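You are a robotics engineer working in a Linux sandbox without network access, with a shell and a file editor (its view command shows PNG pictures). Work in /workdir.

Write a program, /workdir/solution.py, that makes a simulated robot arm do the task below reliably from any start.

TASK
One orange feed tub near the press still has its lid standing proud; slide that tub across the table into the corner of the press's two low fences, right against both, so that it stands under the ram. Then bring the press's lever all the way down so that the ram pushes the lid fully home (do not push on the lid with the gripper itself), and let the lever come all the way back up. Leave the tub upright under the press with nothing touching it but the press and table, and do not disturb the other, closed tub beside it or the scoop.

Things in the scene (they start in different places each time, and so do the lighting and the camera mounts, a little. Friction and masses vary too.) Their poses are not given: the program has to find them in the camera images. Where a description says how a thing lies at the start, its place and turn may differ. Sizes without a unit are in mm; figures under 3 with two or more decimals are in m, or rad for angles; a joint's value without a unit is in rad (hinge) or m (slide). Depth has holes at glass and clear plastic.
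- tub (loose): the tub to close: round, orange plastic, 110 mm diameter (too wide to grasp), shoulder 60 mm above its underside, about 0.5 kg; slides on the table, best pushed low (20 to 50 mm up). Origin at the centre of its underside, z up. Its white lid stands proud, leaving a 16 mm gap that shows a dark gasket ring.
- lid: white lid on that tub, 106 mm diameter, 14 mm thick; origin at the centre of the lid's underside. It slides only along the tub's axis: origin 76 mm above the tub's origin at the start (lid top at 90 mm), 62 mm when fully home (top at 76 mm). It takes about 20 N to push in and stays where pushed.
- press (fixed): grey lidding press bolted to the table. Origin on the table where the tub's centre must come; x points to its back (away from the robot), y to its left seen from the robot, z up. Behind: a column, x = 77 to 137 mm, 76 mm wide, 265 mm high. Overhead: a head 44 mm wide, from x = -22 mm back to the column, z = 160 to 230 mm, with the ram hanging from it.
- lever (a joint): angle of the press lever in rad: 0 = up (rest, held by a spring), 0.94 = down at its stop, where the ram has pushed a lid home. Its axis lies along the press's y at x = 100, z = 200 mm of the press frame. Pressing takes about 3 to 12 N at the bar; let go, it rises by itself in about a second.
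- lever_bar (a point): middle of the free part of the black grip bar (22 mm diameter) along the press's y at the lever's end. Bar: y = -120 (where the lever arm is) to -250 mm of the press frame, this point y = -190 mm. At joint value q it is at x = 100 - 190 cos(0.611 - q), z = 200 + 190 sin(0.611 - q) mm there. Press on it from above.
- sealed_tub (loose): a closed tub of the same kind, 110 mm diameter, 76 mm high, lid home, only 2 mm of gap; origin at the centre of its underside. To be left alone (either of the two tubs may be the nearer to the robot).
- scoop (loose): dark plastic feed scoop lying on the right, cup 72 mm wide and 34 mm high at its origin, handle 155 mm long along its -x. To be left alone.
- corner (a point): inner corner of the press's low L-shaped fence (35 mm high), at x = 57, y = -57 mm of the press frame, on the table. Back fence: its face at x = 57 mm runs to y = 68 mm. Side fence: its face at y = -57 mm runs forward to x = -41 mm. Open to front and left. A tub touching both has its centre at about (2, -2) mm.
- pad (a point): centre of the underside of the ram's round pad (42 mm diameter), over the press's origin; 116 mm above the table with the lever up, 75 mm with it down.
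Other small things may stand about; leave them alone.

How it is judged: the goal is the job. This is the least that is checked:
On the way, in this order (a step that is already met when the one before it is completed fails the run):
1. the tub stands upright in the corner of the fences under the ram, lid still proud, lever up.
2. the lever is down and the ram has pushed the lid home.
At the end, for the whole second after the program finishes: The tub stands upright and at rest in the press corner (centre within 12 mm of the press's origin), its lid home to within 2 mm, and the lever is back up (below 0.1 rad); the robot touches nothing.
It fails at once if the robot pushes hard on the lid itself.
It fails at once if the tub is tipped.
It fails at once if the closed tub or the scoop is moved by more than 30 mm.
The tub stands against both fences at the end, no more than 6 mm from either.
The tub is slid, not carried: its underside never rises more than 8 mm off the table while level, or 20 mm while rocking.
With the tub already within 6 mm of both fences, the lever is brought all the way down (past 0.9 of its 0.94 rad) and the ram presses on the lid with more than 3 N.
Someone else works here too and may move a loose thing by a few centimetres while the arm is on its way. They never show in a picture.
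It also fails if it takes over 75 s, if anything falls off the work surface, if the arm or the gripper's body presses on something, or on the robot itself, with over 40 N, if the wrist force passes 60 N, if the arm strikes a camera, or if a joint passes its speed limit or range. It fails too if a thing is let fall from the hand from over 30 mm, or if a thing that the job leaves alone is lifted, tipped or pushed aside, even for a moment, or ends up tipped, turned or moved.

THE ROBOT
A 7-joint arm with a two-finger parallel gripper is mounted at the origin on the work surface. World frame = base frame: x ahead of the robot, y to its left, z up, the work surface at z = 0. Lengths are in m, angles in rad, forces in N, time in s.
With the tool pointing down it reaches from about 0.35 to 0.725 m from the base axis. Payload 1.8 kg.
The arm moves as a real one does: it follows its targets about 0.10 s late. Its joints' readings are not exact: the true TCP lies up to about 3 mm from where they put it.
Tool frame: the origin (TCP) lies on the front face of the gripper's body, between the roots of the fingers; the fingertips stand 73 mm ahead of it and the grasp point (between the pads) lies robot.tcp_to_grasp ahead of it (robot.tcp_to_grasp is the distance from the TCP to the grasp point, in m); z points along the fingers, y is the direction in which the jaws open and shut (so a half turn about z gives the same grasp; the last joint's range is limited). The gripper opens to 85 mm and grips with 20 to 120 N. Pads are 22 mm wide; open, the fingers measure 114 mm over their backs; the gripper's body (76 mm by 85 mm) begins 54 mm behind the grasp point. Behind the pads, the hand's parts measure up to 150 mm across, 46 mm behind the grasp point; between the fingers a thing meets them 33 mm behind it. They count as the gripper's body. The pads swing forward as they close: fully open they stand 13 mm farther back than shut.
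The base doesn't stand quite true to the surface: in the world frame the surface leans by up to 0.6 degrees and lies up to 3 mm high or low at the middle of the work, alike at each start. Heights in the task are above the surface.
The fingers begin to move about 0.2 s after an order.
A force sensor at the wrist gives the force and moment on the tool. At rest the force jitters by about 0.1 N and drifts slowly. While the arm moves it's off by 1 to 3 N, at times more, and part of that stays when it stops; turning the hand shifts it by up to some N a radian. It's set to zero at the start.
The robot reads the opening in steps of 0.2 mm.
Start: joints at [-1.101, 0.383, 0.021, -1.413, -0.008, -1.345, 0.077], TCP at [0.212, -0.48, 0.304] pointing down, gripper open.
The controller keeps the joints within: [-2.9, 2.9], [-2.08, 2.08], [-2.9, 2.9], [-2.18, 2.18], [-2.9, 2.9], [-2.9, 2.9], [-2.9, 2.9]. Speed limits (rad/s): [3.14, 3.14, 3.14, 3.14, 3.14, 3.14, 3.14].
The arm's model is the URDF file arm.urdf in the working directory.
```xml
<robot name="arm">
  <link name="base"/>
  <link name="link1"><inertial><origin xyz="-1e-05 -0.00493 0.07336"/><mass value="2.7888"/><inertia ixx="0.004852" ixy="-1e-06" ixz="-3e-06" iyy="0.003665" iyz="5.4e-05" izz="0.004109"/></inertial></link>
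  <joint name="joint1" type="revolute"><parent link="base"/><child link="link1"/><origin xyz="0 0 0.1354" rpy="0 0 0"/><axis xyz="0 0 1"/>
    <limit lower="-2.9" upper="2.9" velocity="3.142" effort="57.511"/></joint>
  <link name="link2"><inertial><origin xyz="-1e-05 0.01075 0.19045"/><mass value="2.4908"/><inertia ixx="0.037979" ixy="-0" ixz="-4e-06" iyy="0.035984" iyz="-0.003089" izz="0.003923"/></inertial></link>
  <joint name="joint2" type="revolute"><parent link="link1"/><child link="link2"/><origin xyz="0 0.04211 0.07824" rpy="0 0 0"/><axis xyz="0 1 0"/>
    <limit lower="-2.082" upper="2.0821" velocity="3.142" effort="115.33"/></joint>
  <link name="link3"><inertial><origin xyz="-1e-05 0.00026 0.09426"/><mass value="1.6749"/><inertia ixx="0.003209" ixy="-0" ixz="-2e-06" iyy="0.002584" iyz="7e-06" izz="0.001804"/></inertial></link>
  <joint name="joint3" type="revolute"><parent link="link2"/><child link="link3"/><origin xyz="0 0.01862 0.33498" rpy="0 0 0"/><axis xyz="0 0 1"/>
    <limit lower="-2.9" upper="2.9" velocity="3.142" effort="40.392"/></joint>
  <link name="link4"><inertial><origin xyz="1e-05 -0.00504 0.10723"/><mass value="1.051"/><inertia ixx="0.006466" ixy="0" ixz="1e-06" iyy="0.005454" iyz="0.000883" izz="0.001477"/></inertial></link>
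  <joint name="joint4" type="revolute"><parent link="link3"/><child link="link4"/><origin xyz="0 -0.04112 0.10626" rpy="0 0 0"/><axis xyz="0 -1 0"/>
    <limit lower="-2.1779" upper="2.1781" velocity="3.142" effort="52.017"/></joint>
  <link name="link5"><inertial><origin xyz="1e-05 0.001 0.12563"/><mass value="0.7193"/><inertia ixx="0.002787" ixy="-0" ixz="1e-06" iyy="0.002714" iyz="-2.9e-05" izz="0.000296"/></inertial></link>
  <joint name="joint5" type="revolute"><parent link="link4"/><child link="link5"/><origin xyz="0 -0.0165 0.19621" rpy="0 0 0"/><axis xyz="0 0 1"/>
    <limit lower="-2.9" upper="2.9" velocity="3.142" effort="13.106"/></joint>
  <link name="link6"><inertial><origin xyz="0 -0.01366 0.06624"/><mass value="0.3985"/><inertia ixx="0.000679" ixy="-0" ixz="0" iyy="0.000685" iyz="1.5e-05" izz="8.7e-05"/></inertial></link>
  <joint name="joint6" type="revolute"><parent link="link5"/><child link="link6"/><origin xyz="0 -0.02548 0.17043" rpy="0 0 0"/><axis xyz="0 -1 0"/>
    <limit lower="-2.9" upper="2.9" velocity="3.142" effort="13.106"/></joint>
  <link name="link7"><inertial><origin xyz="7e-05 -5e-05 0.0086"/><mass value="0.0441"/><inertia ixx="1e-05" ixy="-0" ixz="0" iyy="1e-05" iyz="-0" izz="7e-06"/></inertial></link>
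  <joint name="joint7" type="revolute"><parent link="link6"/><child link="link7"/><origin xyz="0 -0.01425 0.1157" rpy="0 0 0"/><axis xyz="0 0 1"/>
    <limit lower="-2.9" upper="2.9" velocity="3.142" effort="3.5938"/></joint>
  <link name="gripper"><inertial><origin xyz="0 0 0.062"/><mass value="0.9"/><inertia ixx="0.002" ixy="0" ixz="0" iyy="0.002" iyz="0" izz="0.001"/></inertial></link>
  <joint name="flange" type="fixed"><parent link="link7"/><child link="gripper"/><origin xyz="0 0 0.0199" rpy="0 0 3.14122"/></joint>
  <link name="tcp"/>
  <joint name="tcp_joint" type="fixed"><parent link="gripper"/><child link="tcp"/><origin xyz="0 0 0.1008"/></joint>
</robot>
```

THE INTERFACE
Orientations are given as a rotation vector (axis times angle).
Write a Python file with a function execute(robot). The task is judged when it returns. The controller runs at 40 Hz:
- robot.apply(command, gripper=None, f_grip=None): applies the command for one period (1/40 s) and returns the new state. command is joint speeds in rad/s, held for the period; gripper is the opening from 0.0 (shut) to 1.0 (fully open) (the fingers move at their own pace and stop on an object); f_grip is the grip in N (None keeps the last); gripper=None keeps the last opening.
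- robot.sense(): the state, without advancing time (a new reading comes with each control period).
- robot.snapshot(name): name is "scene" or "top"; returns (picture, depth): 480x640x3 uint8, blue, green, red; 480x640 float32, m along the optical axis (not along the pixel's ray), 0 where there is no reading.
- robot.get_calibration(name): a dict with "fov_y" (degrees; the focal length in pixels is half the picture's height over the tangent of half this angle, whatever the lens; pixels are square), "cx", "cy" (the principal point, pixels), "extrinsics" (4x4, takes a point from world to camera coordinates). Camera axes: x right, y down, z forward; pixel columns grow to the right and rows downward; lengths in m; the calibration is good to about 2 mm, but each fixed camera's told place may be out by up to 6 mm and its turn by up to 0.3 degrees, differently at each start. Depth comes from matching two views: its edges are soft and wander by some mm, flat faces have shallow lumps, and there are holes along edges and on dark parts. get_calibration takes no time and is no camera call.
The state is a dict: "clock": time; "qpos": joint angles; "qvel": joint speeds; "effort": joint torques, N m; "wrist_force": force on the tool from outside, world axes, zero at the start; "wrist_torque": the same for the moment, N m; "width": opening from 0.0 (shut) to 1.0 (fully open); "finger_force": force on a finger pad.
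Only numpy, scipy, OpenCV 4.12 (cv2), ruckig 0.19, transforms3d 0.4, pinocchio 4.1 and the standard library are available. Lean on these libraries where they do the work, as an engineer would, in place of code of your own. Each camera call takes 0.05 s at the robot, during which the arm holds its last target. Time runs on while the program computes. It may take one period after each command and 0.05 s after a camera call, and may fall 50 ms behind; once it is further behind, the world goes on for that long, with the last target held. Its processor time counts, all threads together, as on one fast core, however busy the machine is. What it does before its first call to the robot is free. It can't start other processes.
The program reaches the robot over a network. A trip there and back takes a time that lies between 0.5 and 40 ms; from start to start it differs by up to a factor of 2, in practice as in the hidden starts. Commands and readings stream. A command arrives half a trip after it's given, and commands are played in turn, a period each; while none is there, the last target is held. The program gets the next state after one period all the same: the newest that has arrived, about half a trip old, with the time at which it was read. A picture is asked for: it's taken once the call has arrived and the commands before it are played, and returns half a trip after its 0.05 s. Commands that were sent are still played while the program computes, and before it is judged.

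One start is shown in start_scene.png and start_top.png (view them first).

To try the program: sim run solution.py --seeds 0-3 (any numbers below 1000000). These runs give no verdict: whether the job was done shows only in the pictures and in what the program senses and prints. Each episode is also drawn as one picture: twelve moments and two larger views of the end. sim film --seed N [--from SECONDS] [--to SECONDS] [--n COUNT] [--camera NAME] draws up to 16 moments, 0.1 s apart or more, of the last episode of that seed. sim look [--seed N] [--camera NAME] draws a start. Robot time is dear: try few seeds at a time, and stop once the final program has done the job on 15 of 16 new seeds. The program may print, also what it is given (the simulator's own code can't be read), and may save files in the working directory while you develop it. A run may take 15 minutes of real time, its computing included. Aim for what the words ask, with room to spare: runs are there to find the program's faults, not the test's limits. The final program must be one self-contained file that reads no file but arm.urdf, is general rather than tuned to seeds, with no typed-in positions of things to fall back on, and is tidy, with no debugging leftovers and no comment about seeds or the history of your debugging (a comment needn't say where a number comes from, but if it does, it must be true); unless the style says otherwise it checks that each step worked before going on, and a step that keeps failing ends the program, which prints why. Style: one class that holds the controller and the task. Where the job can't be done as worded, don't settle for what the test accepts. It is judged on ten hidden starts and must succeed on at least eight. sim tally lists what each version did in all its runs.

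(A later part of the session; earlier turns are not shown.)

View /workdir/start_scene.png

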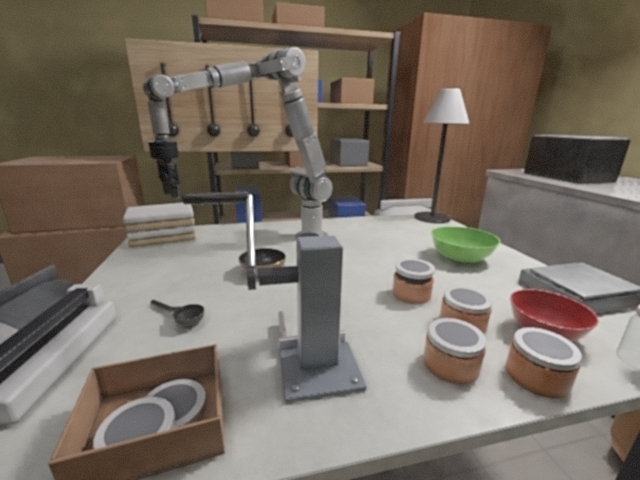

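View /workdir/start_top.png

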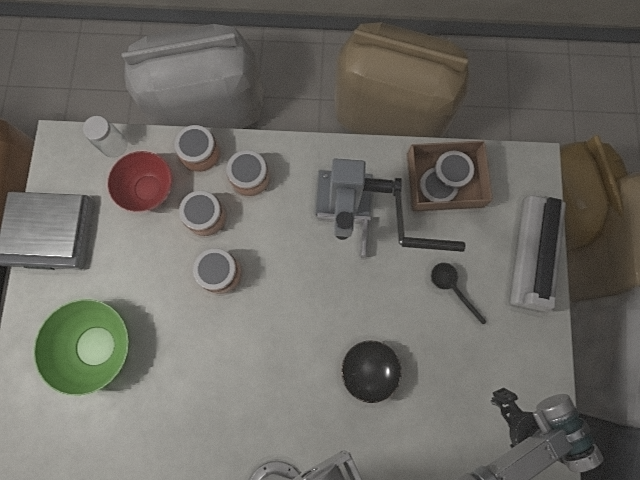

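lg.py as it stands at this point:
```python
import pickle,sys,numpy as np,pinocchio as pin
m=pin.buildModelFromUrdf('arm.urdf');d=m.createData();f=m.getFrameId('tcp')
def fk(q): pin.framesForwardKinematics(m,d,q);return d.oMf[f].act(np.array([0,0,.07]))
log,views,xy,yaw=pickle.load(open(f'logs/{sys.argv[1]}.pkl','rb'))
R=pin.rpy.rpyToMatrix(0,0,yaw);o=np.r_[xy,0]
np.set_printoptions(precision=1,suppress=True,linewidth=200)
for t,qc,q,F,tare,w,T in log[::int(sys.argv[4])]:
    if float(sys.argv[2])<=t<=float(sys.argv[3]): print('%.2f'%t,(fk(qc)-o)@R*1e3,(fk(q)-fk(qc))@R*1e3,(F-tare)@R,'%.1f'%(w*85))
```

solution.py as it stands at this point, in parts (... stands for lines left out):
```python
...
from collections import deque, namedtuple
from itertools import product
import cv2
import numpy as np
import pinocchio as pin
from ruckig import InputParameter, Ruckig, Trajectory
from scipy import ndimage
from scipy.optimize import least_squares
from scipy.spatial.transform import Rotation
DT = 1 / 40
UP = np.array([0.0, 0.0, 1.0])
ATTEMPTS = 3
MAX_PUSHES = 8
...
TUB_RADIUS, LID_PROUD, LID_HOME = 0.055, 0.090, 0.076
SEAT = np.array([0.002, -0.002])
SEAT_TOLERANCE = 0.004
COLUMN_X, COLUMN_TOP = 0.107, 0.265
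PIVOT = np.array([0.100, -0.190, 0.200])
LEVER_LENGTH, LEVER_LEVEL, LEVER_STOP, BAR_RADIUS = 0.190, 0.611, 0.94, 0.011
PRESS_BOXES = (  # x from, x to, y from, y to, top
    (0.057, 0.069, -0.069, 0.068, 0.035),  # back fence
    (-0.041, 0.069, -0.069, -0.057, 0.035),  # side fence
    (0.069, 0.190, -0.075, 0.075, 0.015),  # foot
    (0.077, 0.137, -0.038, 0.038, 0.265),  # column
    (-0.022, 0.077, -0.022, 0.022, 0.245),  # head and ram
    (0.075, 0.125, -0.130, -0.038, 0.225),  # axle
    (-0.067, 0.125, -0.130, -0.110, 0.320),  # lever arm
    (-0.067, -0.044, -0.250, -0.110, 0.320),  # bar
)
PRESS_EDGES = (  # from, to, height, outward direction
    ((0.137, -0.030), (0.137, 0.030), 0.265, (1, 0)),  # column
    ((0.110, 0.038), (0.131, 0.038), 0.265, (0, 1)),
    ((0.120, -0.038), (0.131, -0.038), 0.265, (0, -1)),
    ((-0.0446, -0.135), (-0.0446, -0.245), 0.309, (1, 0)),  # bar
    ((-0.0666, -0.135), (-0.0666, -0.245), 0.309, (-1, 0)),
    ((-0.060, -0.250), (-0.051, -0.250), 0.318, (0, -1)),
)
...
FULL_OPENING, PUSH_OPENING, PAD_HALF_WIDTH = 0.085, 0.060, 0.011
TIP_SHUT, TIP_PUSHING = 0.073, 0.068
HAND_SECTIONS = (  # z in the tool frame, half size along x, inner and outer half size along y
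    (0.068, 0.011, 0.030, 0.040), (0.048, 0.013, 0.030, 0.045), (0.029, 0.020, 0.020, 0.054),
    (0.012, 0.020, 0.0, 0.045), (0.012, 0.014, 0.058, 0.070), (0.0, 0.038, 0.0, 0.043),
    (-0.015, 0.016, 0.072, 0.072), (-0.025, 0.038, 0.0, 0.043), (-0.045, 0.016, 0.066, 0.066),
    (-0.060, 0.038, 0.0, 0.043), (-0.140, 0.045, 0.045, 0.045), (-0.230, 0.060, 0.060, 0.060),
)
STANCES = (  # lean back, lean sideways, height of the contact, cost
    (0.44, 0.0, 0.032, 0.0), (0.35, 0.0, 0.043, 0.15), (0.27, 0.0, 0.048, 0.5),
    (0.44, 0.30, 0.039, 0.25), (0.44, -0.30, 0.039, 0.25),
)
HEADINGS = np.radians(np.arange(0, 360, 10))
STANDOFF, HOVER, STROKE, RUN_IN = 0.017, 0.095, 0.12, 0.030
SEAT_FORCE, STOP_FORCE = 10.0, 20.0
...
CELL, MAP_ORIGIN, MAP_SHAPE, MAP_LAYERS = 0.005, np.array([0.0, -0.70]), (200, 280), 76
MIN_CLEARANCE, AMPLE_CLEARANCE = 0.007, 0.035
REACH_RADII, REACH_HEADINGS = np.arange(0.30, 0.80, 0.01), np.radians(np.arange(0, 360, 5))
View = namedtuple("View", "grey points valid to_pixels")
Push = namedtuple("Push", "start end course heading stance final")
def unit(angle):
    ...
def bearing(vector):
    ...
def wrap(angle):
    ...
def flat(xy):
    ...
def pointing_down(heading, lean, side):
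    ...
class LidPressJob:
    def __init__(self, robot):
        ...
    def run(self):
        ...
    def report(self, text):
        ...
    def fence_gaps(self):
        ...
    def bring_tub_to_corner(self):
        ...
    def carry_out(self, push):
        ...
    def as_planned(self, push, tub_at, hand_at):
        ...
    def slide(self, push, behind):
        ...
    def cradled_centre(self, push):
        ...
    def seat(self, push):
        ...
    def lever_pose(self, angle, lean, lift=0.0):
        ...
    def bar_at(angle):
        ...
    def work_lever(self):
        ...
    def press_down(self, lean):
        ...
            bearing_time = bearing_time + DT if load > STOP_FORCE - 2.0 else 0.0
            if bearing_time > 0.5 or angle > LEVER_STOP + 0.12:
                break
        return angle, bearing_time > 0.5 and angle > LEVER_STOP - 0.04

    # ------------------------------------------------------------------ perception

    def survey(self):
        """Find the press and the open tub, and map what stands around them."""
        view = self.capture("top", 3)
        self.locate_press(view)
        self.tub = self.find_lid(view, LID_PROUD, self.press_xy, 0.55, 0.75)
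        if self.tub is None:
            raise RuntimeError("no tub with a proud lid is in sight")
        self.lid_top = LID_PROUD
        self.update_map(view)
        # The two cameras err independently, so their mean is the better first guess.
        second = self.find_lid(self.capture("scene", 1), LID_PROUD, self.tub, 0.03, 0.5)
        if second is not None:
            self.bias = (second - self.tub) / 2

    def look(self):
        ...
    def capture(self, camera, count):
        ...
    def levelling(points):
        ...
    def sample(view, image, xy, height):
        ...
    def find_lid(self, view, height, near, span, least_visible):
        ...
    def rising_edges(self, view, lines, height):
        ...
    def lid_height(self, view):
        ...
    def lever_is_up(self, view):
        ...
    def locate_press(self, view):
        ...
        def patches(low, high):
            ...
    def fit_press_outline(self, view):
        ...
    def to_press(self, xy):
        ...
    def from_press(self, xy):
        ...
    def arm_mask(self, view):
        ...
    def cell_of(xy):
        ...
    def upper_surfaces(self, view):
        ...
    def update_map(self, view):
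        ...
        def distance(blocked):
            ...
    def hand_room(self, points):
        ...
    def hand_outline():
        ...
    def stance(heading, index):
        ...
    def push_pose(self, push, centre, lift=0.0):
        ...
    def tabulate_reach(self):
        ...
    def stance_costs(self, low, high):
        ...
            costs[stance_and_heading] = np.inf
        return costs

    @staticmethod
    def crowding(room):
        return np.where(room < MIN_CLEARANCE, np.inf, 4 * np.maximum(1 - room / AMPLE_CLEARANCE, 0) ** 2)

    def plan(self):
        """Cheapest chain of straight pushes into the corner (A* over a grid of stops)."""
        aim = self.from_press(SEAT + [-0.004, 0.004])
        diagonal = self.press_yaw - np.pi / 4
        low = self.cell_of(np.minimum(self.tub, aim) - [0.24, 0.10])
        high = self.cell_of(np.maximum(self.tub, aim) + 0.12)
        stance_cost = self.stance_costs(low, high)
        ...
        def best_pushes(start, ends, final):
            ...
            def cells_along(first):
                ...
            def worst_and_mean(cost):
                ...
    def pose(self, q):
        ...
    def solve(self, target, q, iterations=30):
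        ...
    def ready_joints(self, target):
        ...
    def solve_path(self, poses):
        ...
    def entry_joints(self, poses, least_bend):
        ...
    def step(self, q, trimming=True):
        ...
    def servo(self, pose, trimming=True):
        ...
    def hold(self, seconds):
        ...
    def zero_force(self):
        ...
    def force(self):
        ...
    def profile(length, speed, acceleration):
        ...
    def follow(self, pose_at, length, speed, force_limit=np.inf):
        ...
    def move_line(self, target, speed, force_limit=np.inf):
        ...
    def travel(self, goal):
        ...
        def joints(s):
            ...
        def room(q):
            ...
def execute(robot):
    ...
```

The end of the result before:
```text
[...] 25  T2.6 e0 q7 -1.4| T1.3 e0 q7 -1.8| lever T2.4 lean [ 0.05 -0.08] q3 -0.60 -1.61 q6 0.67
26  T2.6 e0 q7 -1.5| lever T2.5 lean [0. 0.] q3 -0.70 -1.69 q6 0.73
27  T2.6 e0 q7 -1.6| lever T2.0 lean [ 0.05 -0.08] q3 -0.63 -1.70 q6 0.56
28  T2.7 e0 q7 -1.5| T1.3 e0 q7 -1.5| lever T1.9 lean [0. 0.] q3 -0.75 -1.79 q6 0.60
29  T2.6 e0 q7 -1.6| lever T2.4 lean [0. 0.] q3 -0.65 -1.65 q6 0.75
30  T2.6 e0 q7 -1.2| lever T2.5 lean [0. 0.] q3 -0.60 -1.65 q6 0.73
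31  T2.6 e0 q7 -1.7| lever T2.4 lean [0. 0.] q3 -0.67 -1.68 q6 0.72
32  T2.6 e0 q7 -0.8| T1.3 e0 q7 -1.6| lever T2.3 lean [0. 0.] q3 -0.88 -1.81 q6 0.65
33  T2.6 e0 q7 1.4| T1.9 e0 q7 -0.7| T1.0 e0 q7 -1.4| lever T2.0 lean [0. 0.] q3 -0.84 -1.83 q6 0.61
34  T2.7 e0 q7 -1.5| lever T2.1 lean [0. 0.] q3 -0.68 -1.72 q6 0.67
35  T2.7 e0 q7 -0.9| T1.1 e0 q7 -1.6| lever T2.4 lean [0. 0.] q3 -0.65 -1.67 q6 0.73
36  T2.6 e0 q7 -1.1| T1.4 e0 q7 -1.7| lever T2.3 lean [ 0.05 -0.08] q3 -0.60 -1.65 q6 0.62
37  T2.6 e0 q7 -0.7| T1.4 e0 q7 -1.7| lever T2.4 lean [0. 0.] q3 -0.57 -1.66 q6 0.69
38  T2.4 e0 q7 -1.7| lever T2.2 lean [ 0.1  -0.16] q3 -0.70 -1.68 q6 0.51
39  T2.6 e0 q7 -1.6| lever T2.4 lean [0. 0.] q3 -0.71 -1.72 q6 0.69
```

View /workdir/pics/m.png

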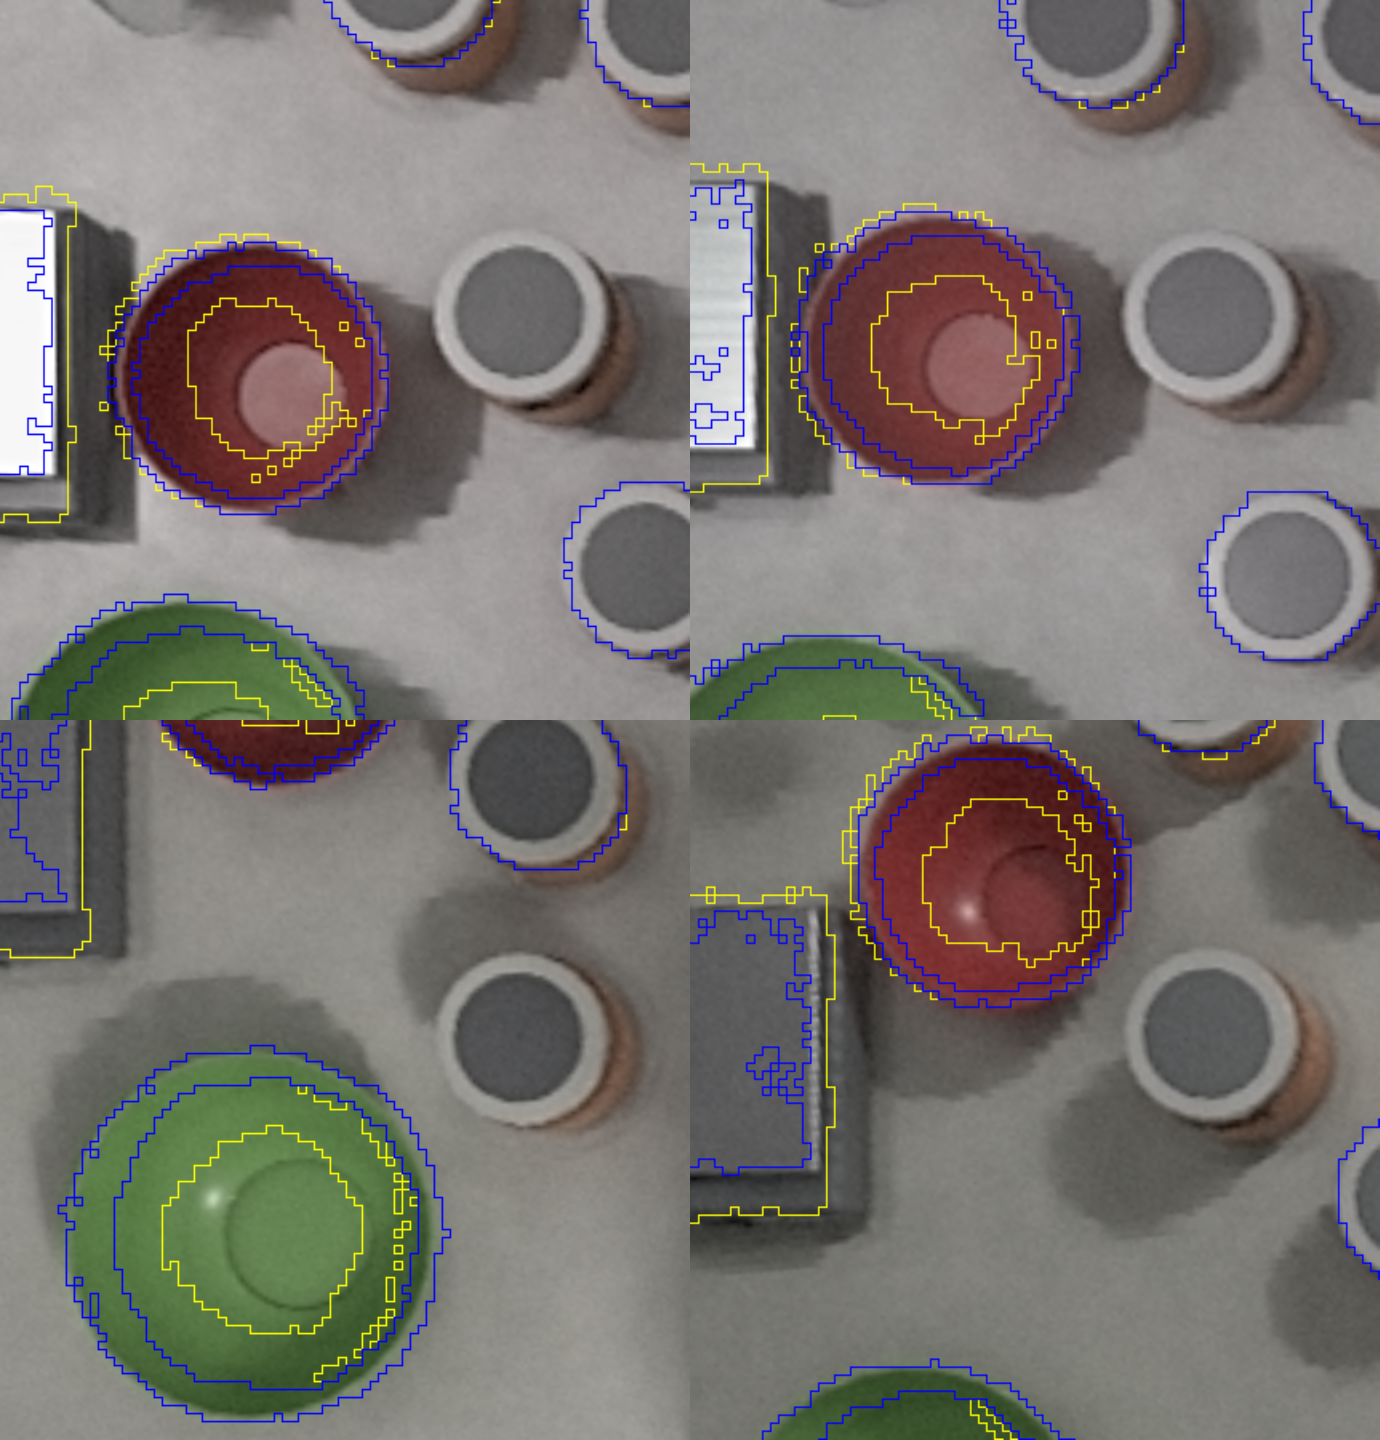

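```bash
cd /workdir; sed -i 's/def step(self,q):/def step(self,q,trimming=True):/; s/super().step(q)/super().step(q,trimming)/' tail.txt
python3 - <<'E'
t=open('tail.txt').read()
t=t.replace("    def plan(self):","""    def survey(self):
        super().survey();self.views.append((0,self.first.grey.astype('u1'),self.clutter.astype('f2'),self.tub.copy()))
    def locate_press(self,v):
        self.first=v;super().locate_press(v)
    def press_down(self,lean):
        r=super().press_down(lean)
        b=self.pose(self.state['qpos']).act(TIP_SHUT*UP)
        self.report(f'   bottom {r} lean {lean} tip {np.round(1e3*np.r_[self.to_press(b[:2]-self.bias),b[2]],1)} F {np.round(self.force(),1)}')
        return r
    def plan(self):""")
open('tail.txt','w').write(t)
E
cat solution.py tail.txt > dbg.py; sim run dbg.py --seeds 5,13
```

```text
seed 5: ran (18.0 s, 0.94 s of it while the program computed)
  peaks (forces smoothed over 0.04 s; joint_speed as a share of its limit): {'wrist_N': 12.14, 'joint_speed': 0.38}
  printed:
      0.0 s  plan c-66 h-58 s0 L194
      3.3 s     look tub(press) [-82.3 178.9] bias [-0.5 -0.4] F [ 0.1 -1.1  0.7]
      5.1 s     look tub(press) [-82.3 178.9] bias [-0.5 -0.4] F [0.1 0.3 0.2]
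      7.2 s     look tub(press) [-51.  105.5] bias [-0.5 -0.4] F [-0.8  1.8 -1.7]
      8.9 s     look tub(press) [-15.   30.2] bias [ 2.2 -1.7] F [-1.1  1.9 -1.5]
     14.5 s  seated with 9.3 N
     16.4 s     look tub(press) [-2.7  1.9] bias [ 2.9 -2.2] F [ 1.1 -2.4  1.6]
     16.4 s  gaps to the fences [4.7 3.9] mm
     16.4 s  plan c-25 h-38 s0 L1
    stopped: there is no clear way for the arm to its next place
    KEY 0.620_-0.056
seed 13: ran (40.81 s, 1.93 s of it while the program computed)
  peaks (forces smoothed over 0.04 s; joint_speed as a share of its limit): {'wrist_N': 22.77, 'joint_speed': 0.48}; upsets: ['tub was moved 32 mm at 2.7 s']
  printed:
      0.0 s  plan c-40 h-30 s1 L40 | c-94 h-80 s2 L270 | c-65 h-60 s0 L22
      3.5 s     look tub(press) [-35.9 292.5] bias [-5.  -2.1] F [-0.  -0.2 -0. ]
      3.5 s  the tub is not where it was expected
      3.5 s  plan c-91 h-90 s2 L239 | c-54 h-50 s0 L64
      5.6 s     look tub(press) [-36.  292.5] bias [-5.  -2.1] F [ 0.3  0.3 -0.1]
      7.3 s     look tub(press) [-36.  292.5] bias [-5.  -2.1] F [-0.  -0.3 -0. ]
      9.8 s     look tub(press) [-33.9 179.9] bias [-5.  -2.1] F [ 0.4  3.8 -0.3]
     12.2 s     look tub(press) [-39.2  54.1] bias [-8.3 -9. ] F [0.3 7.  3.9]
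     14.3 s     look tub(press) [-39.4  54. ] bias [-8.6 -9.4] F [ 0.4  0.1 -0.4]
     14.3 s  gaps to the fences [41.4 56. ] mm
     14.3 s  plan c-54 h-50 s0 L64
     16.0 s     look tub(press) [-39.3  54. ] bias [-8.6 -9.4] F [ 0.2 -0.3 -0.1]
     17.8 s     look tub(press) [-39.3  54. ] bias [-8.6 -9.4] F [0.1 0.  0.4]
     19.2 s     look tub(press) [-21.   22.9] bias [-8.6 -9.4] F [-1.4  1.8 -2.6]
     24.8 s  seated with 9.3 N
     26.7 s     look tub(press) [-1.1  0.6] bias [-8.6 -9.4] F [ 1.8 -1.6  2.3]
     26.7 s  gaps to the fences [3.1 2.6] mm
     29.6 s     look tub(press) [-1.5  0.3] bias [-8.6 -9.4] F [ 1.9 -1.9  2.5]
     35.6 s     bottom (np.float64(0.9607897381285143), np.True_) lean [ 0.05 -0.08] tip [ -87.6 -190.4  148.8] F [-11.4   5.5  16.7]
     39.3 s     look tub(press) [-1.1  0.5] bias [-8.6 -9.4] F [-0.1 -0.1  0.1]
     39.3 s  lever stopped at 0.96 rad, lid top at 76.5 mm
     39.3 s  done: the lid is home and the lever is back up
    KEY 0.655_-0.049
seed 5 drawn, picture: /workdir/pics/film_43_5.png
seed 13 drawn, picture: /workdir/pics/film_43_13.png
2 run
```

View /workdir/pics/film_43_13.png

```bash
cd /workdir; python3 lg.py 0.620_-0.056 8.8 16.5 6; echo; python3 lg.py 0.655_-0.049 7 13 6;echo;python3 lg.py 0.655_-0.049 19 40 8
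```

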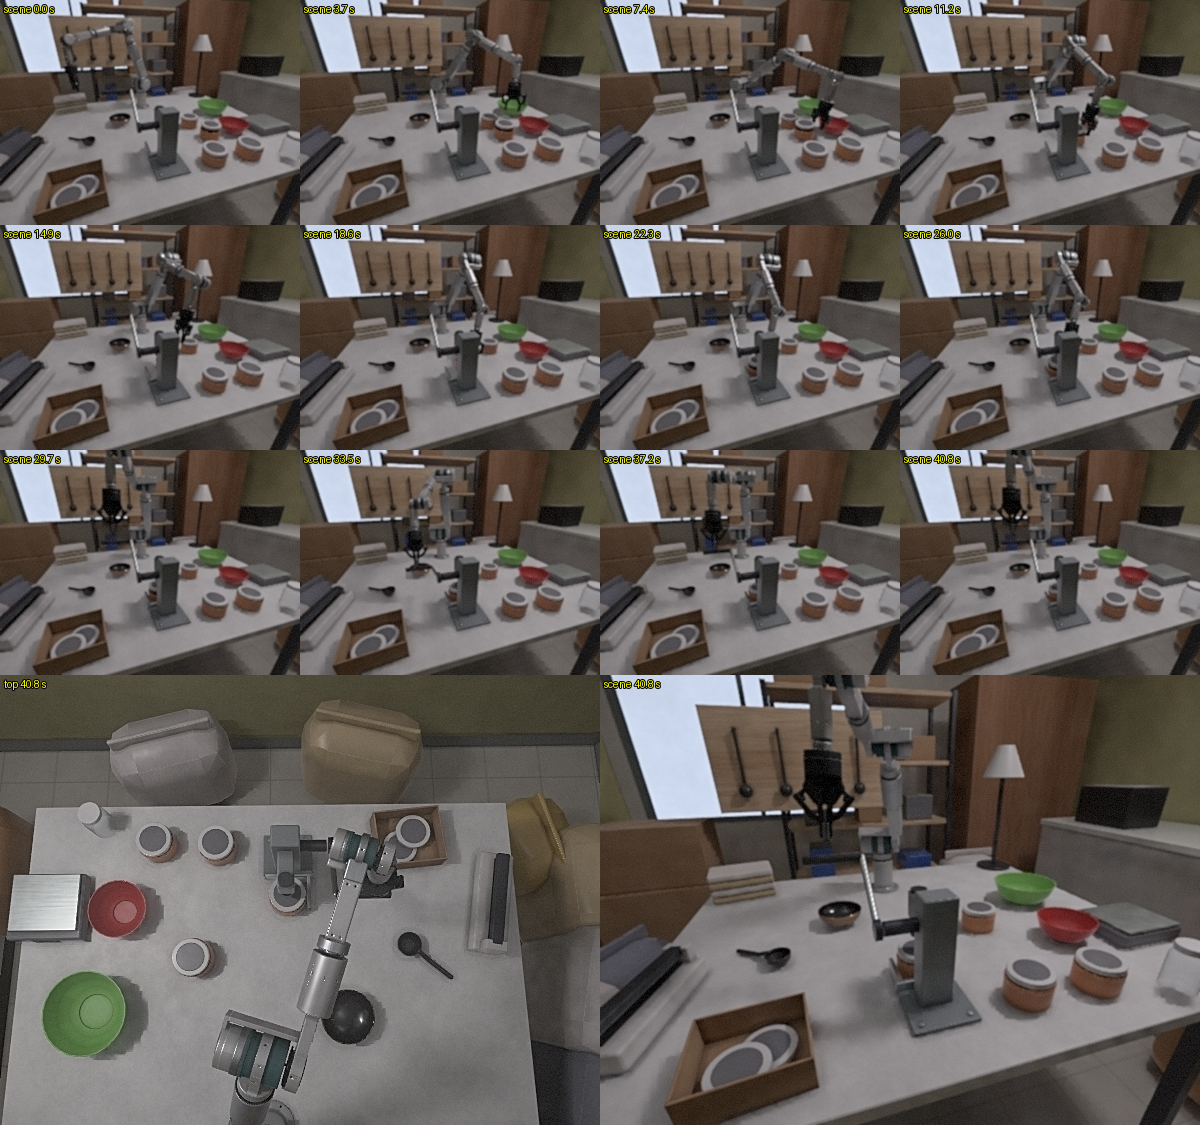

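```text
8.85 [-41.8  74.3  25.5] [ 0.1  0.3 -0. ] [-0.8  1.5 -1.6] 59.9
9.20 [-41.8  74.3  25.5] [ 0.2  0.3 -0. ] [-0.9  1.8 -1.6] 59.9
9.35 [-41.6  73.8  25.5] [-0.1  0.7 -0.1] [0.1 0.2 0.2] 59.9
9.50 [-40.2  71.3  25.5] [-1.   1.5 -0.1] [-0.1 -0.5 -0.2] 59.9
9.65 [-38.8  68.6  25.5] [-0.9  1.7  0.3] [ 0.3 -0.5  0.4] 59.9
9.80 [-37.3  66.   25.5] [-0.9  1.9  0.2] [ 0.  -0.5  0.1] 59.9
9.95 [-35.9  63.4  25.5] [-0.9  2.  -0. ] [-0.2 -0.3 -0. ] 59.9
10.10 [-34.5  60.7  25.5] [-0.8  2.  -0.1] [-0.2  0.   0.2] 59.9
10.25 [-33.1  58.1  25.5] [-0.9  2.  -0.1] [-0.  -0.6 -0.2] 59.9
10.40 [-31.6  55.4  25.5] [-0.8  1.9 -0. ] [-0.3 -0.2 -0.1] 59.9
10.55 [-30.2  52.8  25.5] [-0.8  1.9 -0. ] [-0.1 -0.1  0. ] 59.9
10.70 [-28.8  50.2  25.5] [-0.8  1.8  0. ] [-0.4 -0.4  0. ] 59.9
10.85 [-27.4  47.5  25.5] [-0.8  1.7  0.1] [ 0.1 -0.2  0.1] 59.9
11.00 [-26.   44.9  25.5] [-0.9  1.7  0. ] [ 0.1 -0.2  0.1] 59.9
11.15 [-24.7  42.6  25.5] [-0.8  1.5 -0. ] [ 0.2 -0.1 -0.3] 59.9
11.30 [-24.3  41.3  25.5] [-0.5  1.2  0. ] [-0.1  0.   0.2] 59.9
11.45 [-23.5  39.3  25.5] [-0.7  2.3 -0.3] [-0.4  0.9  0.3] 59.9
11.60 [-22.9  37.5  25.6] [-1.   3.9 -0.8] [-1.6  2.7  1.6] 59.9
11.75 [-22.6  36.1  26.1] [-1.2  5.1 -1.4] [-2.7  3.8  2.7] 59.9
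11.90 [-22.5  34.9  26.9] [-1.3  6.2 -2.3] [-2.9  4.6  3.8] 59.9
12.05 [-22.5  33.9  27.8] [-1.3  7.1 -3.3] [-3.5  5.7  4.9] 59.9
12.20 [-22.5  33.1  29. ] [-1.2  7.8 -4.5] [-3.5  6.   5. ] 59.9
12.35 [-22.3  32.6  29.9] [-1.5  8.3 -5.2] [-3.   6.1  2.9] 59.9
12.50 [-20.9  32.9  30.5] [-2.7  8.1 -5.5] [-2.4  5.4  1.2] 59.9
12.65 [-19.3  33.1  30.5] [-2.8  8.3 -4.6] [-1.8  4.9 -0.3] 59.9
12.80 [-17.9  33.2  30.4] [-4.1  8.3 -4.1] [-3.1  4.9 -0.7] 59.9
12.95 [-16.7  33.4  30.3] [-5.   8.2 -4.3] [-5.1  5.2  0.2] 59.9
13.10 [-15.9  33.6  30.4] [-5.7  7.9 -4.5] [-5.4  5.6  0.5] 59.9
13.25 [-15.1  33.8  30.5] [-6.5  7.7 -4.5] [-5.6  5.4  0.4] 59.9
13.40 [-14.4  34.1  30.6] [-7.1  7.5 -4.8] [-6.4  5.4  0.9] 59.9
13.55 [-14.2  33.8  30.9] [-7.2  7.8 -5.1] [-6.9  5.4  1. ] 59.9
13.70 [-14.2  33.4  31.1] [-7.3  8.1 -5.4] [-6.8  5.8  1. ] 59.9
13.85 [-14.1  33.1  31.4] [-7.3  8.4 -5.7] [-7.1  5.9  1.3] 59.9
14.00 [-14.1  32.8  31.7] [-7.3  8.6 -6. ] [-6.9  5.9  1.5] 59.9
14.15 [-14.   32.6  32. ] [-7.4  8.9 -6.3] [-6.9  6.   1.4] 59.9
14.30 [-14.   32.4  32.3] [-7.5  9.  -6.6] [-6.9  6.2  1.5] 59.9
14.45 [-13.9  32.2  32.6] [-7.5  9.2 -6.9] [-7.   6.3  1.3] 59.9
14.60 [-14.   32.4  32.8] [-7.5  9.1 -7.1] [-7.1  6.6  1.3] 59.9
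14.75 [-16.1  36.9  32.8] [-5.4  4.4 -7.1] [-7.6  6.9  1.1] 59.9
14.90 [-19.3  43.9  32.8] [-1.6 -2.1 -5.2] [-6.7  1.5 -3. ] 59.9
15.05 [-20.1  45.8  32.8] [-0.5 -3.8 -2.4] [-6.3  0.4 -1.8] 59.9
15.20 [-20.1  45.8  33.8] [-0.5 -3.7 -2.2] [-6.7 -0.1 -1.8] 59.9
15.35 [-20.1  45.8  42.1] [-0.4 -3.9 -6.3] [-5.2  0.1 -2.5] 59.9
15.50 [-20.1  45.8  59.2] [  0.1  -5.5 -10.8] [-3.4 -0.8 -2.6] 59.9
15.65 [-20.1  45.8  81.5] [ 5.8 -6.2 -7.3] [ 3.9 -7.3  0.9] 59.9
15.80 [-20.1  45.8 103.6] [ 5.4 -5.1 -6.4] [-0.3 -2.4  0.1] 59.9
15.95 [-20.1  45.8 119.8] [ 5.7 -3.6 -3.6] [ 0.4 -2.   1.6] 59.9
16.10 [-20.1  45.8 127.1] [ 1.7 -2.4 -1.5] [ 1.2 -2.5  2.7] 59.9
16.25 [-20.1  45.8 127.8] [-0.1  1.1 -0.2] [ 0.9 -2.4  1.6] 59.9
16.40 [-20.1  45.8 127.8] [-0.2  2.3 -0.3] [ 1.1 -2.3  1.5] 59.9

7.14 [-40.2 363.6  43.1] [-0.2  0.1  1.2] [ 0.3 -0.1 -0.1] 59.9
7.29 [-40.2 363.6  43.1] [ 0.1 -0.   1. ] [-0.  -0.3 -0. ] 59.9
7.63 [-40.2 363.5  43.1] [ 0.  -0.1  0.6] [0.  0.3 0. ] 59.9
7.78 [-40.3 359.5  43.1] [-0.3  3.4 -0.6] [0.6 0.3 0.7] 59.9
7.93 [-40.5 348.6  43.1] [-3.6 11.  -4.3] [ 0.1  0.6 -0.2] 59.9
8.08 [-40.7 336.6  43.1] [ 0.4  7.2 -0.1] [-0.1 -0.3 -0.1] 59.9
8.23 [-40.9 324.6  43.1] [-2.3 11.6 -0.3] [-1.2  3.4 -0.1] 59.9
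8.38 [-41.  312.6  43.1] [-1.8 12.1  0. ] [-0.9  4.8 -1.7] 59.9
8.53 [-41.2 300.6  43.1] [0.7 6.3 0.7] [ 0.   3.4 -1.9] 59.9
8.68 [-41.4 288.6  43.1] [1.1 5.7 0.9] [ 0.6  3.9 -1. ] 59.9
8.83 [-41.6 276.6  43.1] [0.9 6.3 0.8] [-0.2  3.8 -1.5] 59.9
8.98 [-41.8 264.6  43.1] [0.7 6.5 0.6] [-0.8  3.8 -1.6] 59.9
9.13 [-42.  252.6  43.1] [0.5 7.  0.4] [ 0.1  3.1 -0.8] 59.9
9.28 [-42.2 240.6  43.1] [0.3 7.4 0.3] [-0.3  3.9 -1.1] 59.9
9.43 [-42.3 230.2  43.1] [0.3 6.3 0.3] [-0.2  3.9 -0.7] 59.9
9.58 [-42.4 227.3  43.1] [0.5 0.3 0.4] [-0.3  3.4 -0.6] 59.9
9.73 [-42.4 227.3  43.1] [ 0.5 -0.3  0.3] [ 0.2  3.9 -0.3] 59.9
10.08 [-42.4 227.2  43.1] [ 0.5 -0.3  0.3] [ 0.4  3.8 -0.3] 59.9
10.23 [-42.5 223.3  43.1] [0.6 3.6 0.2] [1.4 5.1 0.3] 59.9
10.38 [-43.  212.3  43.1] [-0.3 10.4  0.1] [0.1 6.  1.6] 59.9
10.53 [-43.5 200.3  43.1] [-0.2 10.1  0.1] [-0.4  5.6  2.2] 59.9
10.68 [-44.  188.3  43.1] [-0.1 11.   0.1] [0.2 6.5 2.5] 59.9
10.83 [-44.5 176.3  43.1] [ 0.  11.8  0.1] [0.3 6.9 2.3] 59.9
10.98 [-45.  164.4  43.1] [ 0.2 10.9  0.1] [0.2 6.6 2.4] 59.9
11.13 [-45.5 152.4  43.1] [0.3 9.9 0.2] [0.4 6.5 2.7] 59.9
11.28 [-46.  140.4  43.1] [0.4 9.8 0.2] [1.1 7.7 3.7] 59.9
11.43 [-46.5 128.4  43.1] [0.4 9.7 0.2] [1.3 7.4 4. ] 59.9
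11.58 [-47.  116.4  43.1] [0.4 9.6 0.3] [0.5 7.9 3.9] 59.9
11.73 [-47.4 105.4  43.1] [0.4 8.7 0.3] [0.5 8.5 4. ] 59.9
11.88 [-47.6 101.3  43.1] [0.2 1.8 0.4] [0.5 6.1 3.2] 59.9
12.03 [-47.6 101.2  43.1] [ 0.2 -0.5  0.3] [0.6 7.1 3.7] 59.9
12.38 [-47.6 101.2  43.1] [ 0.2 -0.5  0.3] [0.4 6.9 3.9] 59.9
12.53 [-47.6 104.   43.1] [ 0.2 -3.3  0.3] [0.3 6.9 3.8] 59.9
12.68 [-47.5 112.   43.1] [ -0.1 -11.    0.8] [ 1.6  3.4 -0.8] 59.9
12.83 [-47.4 116.1  43.1] [ -0.2 -13.9   1.8] [ 0.2  0.1 -0.4] 59.9
12.98 [-47.4 116.2  43.4] [ 0.3 -8.8  0.3] [0.1 0.6 0. ] 59.9

19.16 [-63.4  59.5  25.5] [ 0.  -2.1  0.5] [-1.5  1.8 -2.5] 59.9
19.56 [-63.4  59.5  25.5] [ 0.6 -1.5  0.6] [ 0.1 -0.1 -0. ] 59.9
19.76 [-61.6  57.2  25.5] [-1.2  0.6  0.9] [ 0.3 -0.   0.4] 59.9
19.96 [-59.2  54.   25.5] [-0.9  2.2  0.5] [-0.8  0.7  0.5] 59.9
20.16 [-56.8  50.8  25.5] [-0.3  2.4  0.3] [-1.2  0.4  0.7] 59.9
20.36 [-54.3  47.6  25.5] [-0.   2.4  0.2] [-0.2  1.1  0.5] 59.9
20.56 [-51.9  44.4  25.5] [0.2 2.5 0.1] [0.3 1.1 0.6] 59.9
20.76 [-49.5  41.3  25.5] [-0.7  1.7  0.2] [-0.4  0.9  1.1] 59.9
20.96 [-47.1  38.1  25.5] [-1.1  1.6  0.1] [0.5 2.  1.5] 59.9
21.16 [-44.7  34.9  25.5] [-1.6  1.4  0. ] [-0.   2.3  1.8] 59.9
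21.36 [-42.3  31.7  25.5] [-1.8  1.1 -0.1] [-0.8  2.4  2.3] 59.9
21.56 [-41.7  30.5  26. ] [-1.3  1.2 -0.8] [-2.6  3.6  4.2] 59.9
21.76 [-41.6  28.9  27.4] [-1.4  2.7 -2.3] [-3.3  4.7  5.6] 59.9
21.96 [-41.5  27.6  29.1] [-1.5  3.8 -4.1] [-3.1  5.7  6.5] 59.9
22.16 [-41.2  26.4  30.6] [-1.9  4.9 -5.3] [-1.8  5.7  3.3] 59.9
22.36 [-40.8  25.4  31.5] [-2.4  5.9 -6. ] [-1.5  6.3  2.4] 59.9
22.56 [-40.3  24.5  32.2] [-2.9  6.8 -6.6] [-1.9  6.6  2. ] 59.9
22.76 [-38.2  25.2  32.6] [-4.3  6.2 -6.3] [-1.6  6.3 -0.1] 59.9
22.96 [-35.9  26.   32.5] [-4.5  6.1 -4.5] [-1.7  6.  -0.7] 59.9
23.16 [-33.8  26.8  32.5] [-5.4  5.7 -4.4] [-3.6  5.9  0.7] 59.9
23.36 [-32.1  27.7  32.7] [-6.7  4.9 -4.6] [-3.8  6.2  0.6] 59.9
23.56 [-30.4  28.5  32.9] [-7.3  4.4 -4.9] [-4.4  6.   0.9] 59.9
23.76 [-29.2  28.7  33.1] [-7.5  4.5 -5.1] [-4.4  5.5  0.7] 59.9
23.96 [-28.5  28.3  33.3] [-7.7  5.  -5.4] [-5.   5.9  0.8] 59.9
24.16 [-27.9  27.9  33.6] [-7.9  5.4 -5.6] [-5.6  6.2  0.7] 59.9
24.36 [-27.4  27.7  33.8] [-8.3  5.7 -5.9] [-5.5  6.3  0.8] 59.9
24.56 [-27.   27.4  34. ] [-8.6  5.9 -6.2] [-6.   6.4  0.7] 59.9
24.76 [-26.8  27.2  34.3] [-8.8  6.1 -6.4] [-6.3  6.4  0.8] 59.9
24.96 [-28.3  29.4  34.3] [-7.2  3.9 -6.4] [-6.9  7.   0.8] 59.9
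25.16 [-34.3  37.7  34.3] [-1.2 -3.6 -5.6] [-6.2  2.3 -2.1] 59.9
25.36 [-35.5  39.3  34.3] [-0.4 -4.8 -2.4] [-4.6  0.4 -2.2] 59.9
25.56 [-35.5  39.3  39.8] [-0.  -4.5 -4.8] [-5.9 -0.6 -1.6] 59.9
25.76 [-35.5  39.3  60.8] [  0.6  -6.  -10.2] [-1.6 -1.  -0.2] 59.9
25.96 [-35.5  39.3  90.5] [ 6.  -2.9 -6.8] [ 0.2 -1.2  2.2] 59.9
26.16 [-35.5  39.3 116.9] [ 5.8 -2.2 -4.3] [ 1.9 -1.   2.3] 59.9
26.36 [-35.5  39.3 128.6] [ 2.2 -0.7 -1.8] [ 1.2 -1.4  3.3] 59.9
26.56 [-35.5  39.3 129.3] [ 0.5  1.5 -0.5] [ 2.1 -1.4  2.7] 59.9
26.98 [-35.7  39.3 129.7] [ 0.3  2.7 -0.8] [ 1.8 -1.3  2.4] 59.9
27.18 [-43.4  37.5 143.8] [ 7.3  4.2 -7. ] [ 2.4 -1.   3.3] 50.6
27.38 [-66.3  29.1 183.5] [ 13.    8.2 -20. ] [ 2.  -0.9  2.3] 20.6
27.57 [-101.7   -4.3  254.9] [ 16.9  26.1 -33.3] [ 0.9 -2.6  1.8] 0.0
27.77 [-126.3  -47.5  320.5] [  9.1  20.7 -27.1] [ 1.4 -1.3  1.8] 0.0
27.98 [-142.1  -80.8  369.3] [  5.5  15.  -21. ] [ 2.  -2.   3.1] 0.0
28.18 [-151.9 -107.1  406.9] [  2.3  12.2 -14.1] [ 0.3 -2.6  2.1] 0.0
28.38 [-154.  -129.9  433.2] [-1.8 11.  -8.2] [ 0.9 -1.4  1.7] 0.0
28.57 [-144.2 -152.6  442.8] [-7.7 10.9  0.6] [ 1.  -0.5  3.8] 0.0
28.77 [-116.5 -176.3  423.7] [-15.8  10.1  15.2] [ 1.6 -1.8  2.5] 0.0
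28.98 [ -84.  -191.8  384.2] [-15.1   5.8  20. ] [ 1.5 -1.1  2.5] 0.0
29.18 [ -65.9 -198.3  357.2] [-7.4  3.1 11.1] [ 2.3 -1.9  2. ] 0.0
29.38 [ -63.4 -199.1  353.1] [-0.5  1.   1. ] [ 2.2 -1.8  1.9] 0.0
29.75 [ -63.4 -199.1  353.1] [ 0.7 -0.2 -1.2] [ 1.7 -1.7  2.9] 0.0
29.95 [ -63.3 -199.1  352.1] [ 0.6 -0.2 -0.3] [ 0.3 -0.   0.1] 0.0
30.15 [ -62.9 -199.1  344.6] [ 1.4 -0.5  1.2] [ 0.3 -0.1 -0.8] 0.0
30.35 [ -62.5 -199.1  336.6] [ 0.1 -0.4  2.3] [-0.1 -0.3  0. ] 0.0
30.55 [ -62.1 -199.1  328.6] [-0.2  0.4  3.8] [-0.2 -0.3 -0.2] 0.0
30.75 [ -61.9 -199.1  323.2] [-0.3  0.4  2.1] [-0.1 -0.7 -0. ] 0.0
30.95 [ -63.  -199.1  321.7] [0.8 0.1 1.8] [ 0.1 -0.2  0.4] 0.0
31.15 [ -70.4 -199.1  311.4] [5.1 0.2 7.8] [ 0.5 -0.5  4.1] -0.0
31.35 [ -78.  -199.1  299.1] [4.8 0.1 8.7] [0.3 0.4 4.1] -0.0
31.55 [ -84.7 -199.1  286.3] [4.2 0.1 8.9] [0.7 0.3 3.1] -0.0
31.75 [ -90.4 -199.1  273.1] [3.  0.1 8.2] [0.9 0.2 3.3] -0.0
31.95 [ -95.2 -199.1  259.5] [2.2 0.  7.8] [-0.6  0.4  3. ] -0.0
32.15 [ -98.9 -199.1  245.6] [ 1.6 -0.   7.5] [-0.2  0.6  3.5] -0.0
32.35 [-101.6 -199.1  231.5] [ 1.  -0.1  7.4] [-0.5  0.5  2.9] -0.0
32.55 [-103.3 -199.1  217.3] [ 0.5 -0.1  7.2] [-0.5  0.6  4.5] -0.0
32.75 [-103.9 -199.1  203. ] [ 0.1 -0.2  8.5] [-3.9  1.9  8.6] 0.0
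32.95 [-103.5 -199.1  188.7] [-0.5 -0.2  8.2] [-4.4  2.2  8.6] 0.0
33.15 [-102.5 -199.1  177.5] [-0.9 -0.3  6.5] [-3.9  2.7  7.6] 0.0
33.35 [-102.2 -199.1  175.2] [-0.7 -0.3  4.4] [-4.2  1.9  7.3] 0.0
33.55 [-101.6 -199.1  171.6] [-0.8 -0.3  4.6] [-4.   1.9  7.6] 0.0
33.75 [-101.1 -199.1  168. ] [-0.9 -0.3  4.6] [-4.5  2.1  7.3] 0.0
33.95 [-100.4 -199.1  164.5] [-1.  -0.3  4.4] [-4.4  2.   7.6] 0.0
34.15 [ -99.7 -199.1  161. ] [-1.  -0.3  4.3] [-4.2  2.2  7.7] 0.0
34.35 [ -98.9 -199.1  157.6] [-1.1 -0.3  4.3] [-4.9  2.2  7.2] 0.0
34.55 [ -98.1 -199.1  154.2] [-1.2 -0.4  4.2] [-4.8  2.2  7.5] 0.0
34.75 [ -97.2 -199.1  150.7] [-1.2 -0.4  4.1] [-5.   2.2  7. ] 0.0
34.95 [ -96.5 -199.1  147.9] [-1.4 -0.4  4.6] [-8.6  3.8 12.8] 0.0
35.15 [ -96.2 -199.1  147. ] [-1.5 -0.5  4.9] [-10.4   5.2  15.4] 0.0
35.35 [ -96.  -199.1  146.5] [-1.5 -0.5  5.1] [-11.2   5.3  16.1] 0.0
35.55 [ -96.  -199.1  146.3] [-1.6 -0.5  5.2] [-11.4   5.7  16.8] 0.0
35.75 [ -96.1 -199.1  146.7] [-1.4 -0.5  4.5] [-11.9   5.9  17.9] 0.0
35.95 [ -98.9 -199.1  157.5] [ 1.1 -0.3 -5.4] [-4.6  1.7 11.2] 0.0
36.15 [-102.4 -199.1  177.3] [  1.9  -0.2 -14.1] [ 0.9 -0.3  3.5] -0.0
36.35 [-103.9 -199.1  197.6] [  0.5  -0.1 -15.2] [ 0.6 -0.4  2.8] -0.0
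36.55 [-103.2 -199.1  218. ] [ -1.   -0.1 -14.6] [ 0.4 -0.8  1.8] -0.0
36.75 [-100.4 -199.1  238.3] [ -2.3  -0.1 -13.1] [-1.5  0.4  2.4] -0.0
36.95 [ -95.6 -199.1  258.2] [ -3.7  -0.1 -13.2] [-2.1  1.7  2.4] 0.0
37.15 [ -88.6 -199.1  277.6] [ -5.1  -0.1 -13.1] [-2.3  1.3  2.9] 0.0
37.35 [ -79.6 -199.1  296.1] [ -6.4  -0.1 -12.7] [-4.5  1.9  4.1] 0.0
37.55 [ -68.9 -199.1  313.5] [ -7.3  -0.  -11.5] [-5.8  3.3  5.5] 0.0
37.75 [ -62.2 -199.1  322.7] [-4.3  0.  -6. ] [-6.7  2.9  7.8] 0.0
37.95 [ -61.9 -199.1  323.4] [-1.4  0.  -2.3] [-6.   2.5  7.5] 0.0
38.15 [ -62.3 -199.1  332.3] [ 1.8  0.6 -8.7] [ 0.8 -0.4 -0.7] 0.0
38.35 [ -63.1 -199.1  348.4] [  2.5  -0.6 -11.2] [ 0.2  0.  -0.1] 0.0
38.55 [ -63.4 -199.1  353.1] [ 2.1 -0.9 -4.6] [ 0.1 -0.   0.1] 0.0
38.75 [ -63.4 -199.1  353.1] [ 1.6 -0.3 -3.3] [0.2 0.  0.2] 0.0
38.95 [ -63.4 -199.1  353.1] [ 1.7  0.5 -3.3] [ 0.1  0.1 -0.2] 0.0
39.15 [ -63.4 -199.1  353.1] [ 1.   0.2 -1.7] [-0.2 -0.  -0.4] 0.0
```

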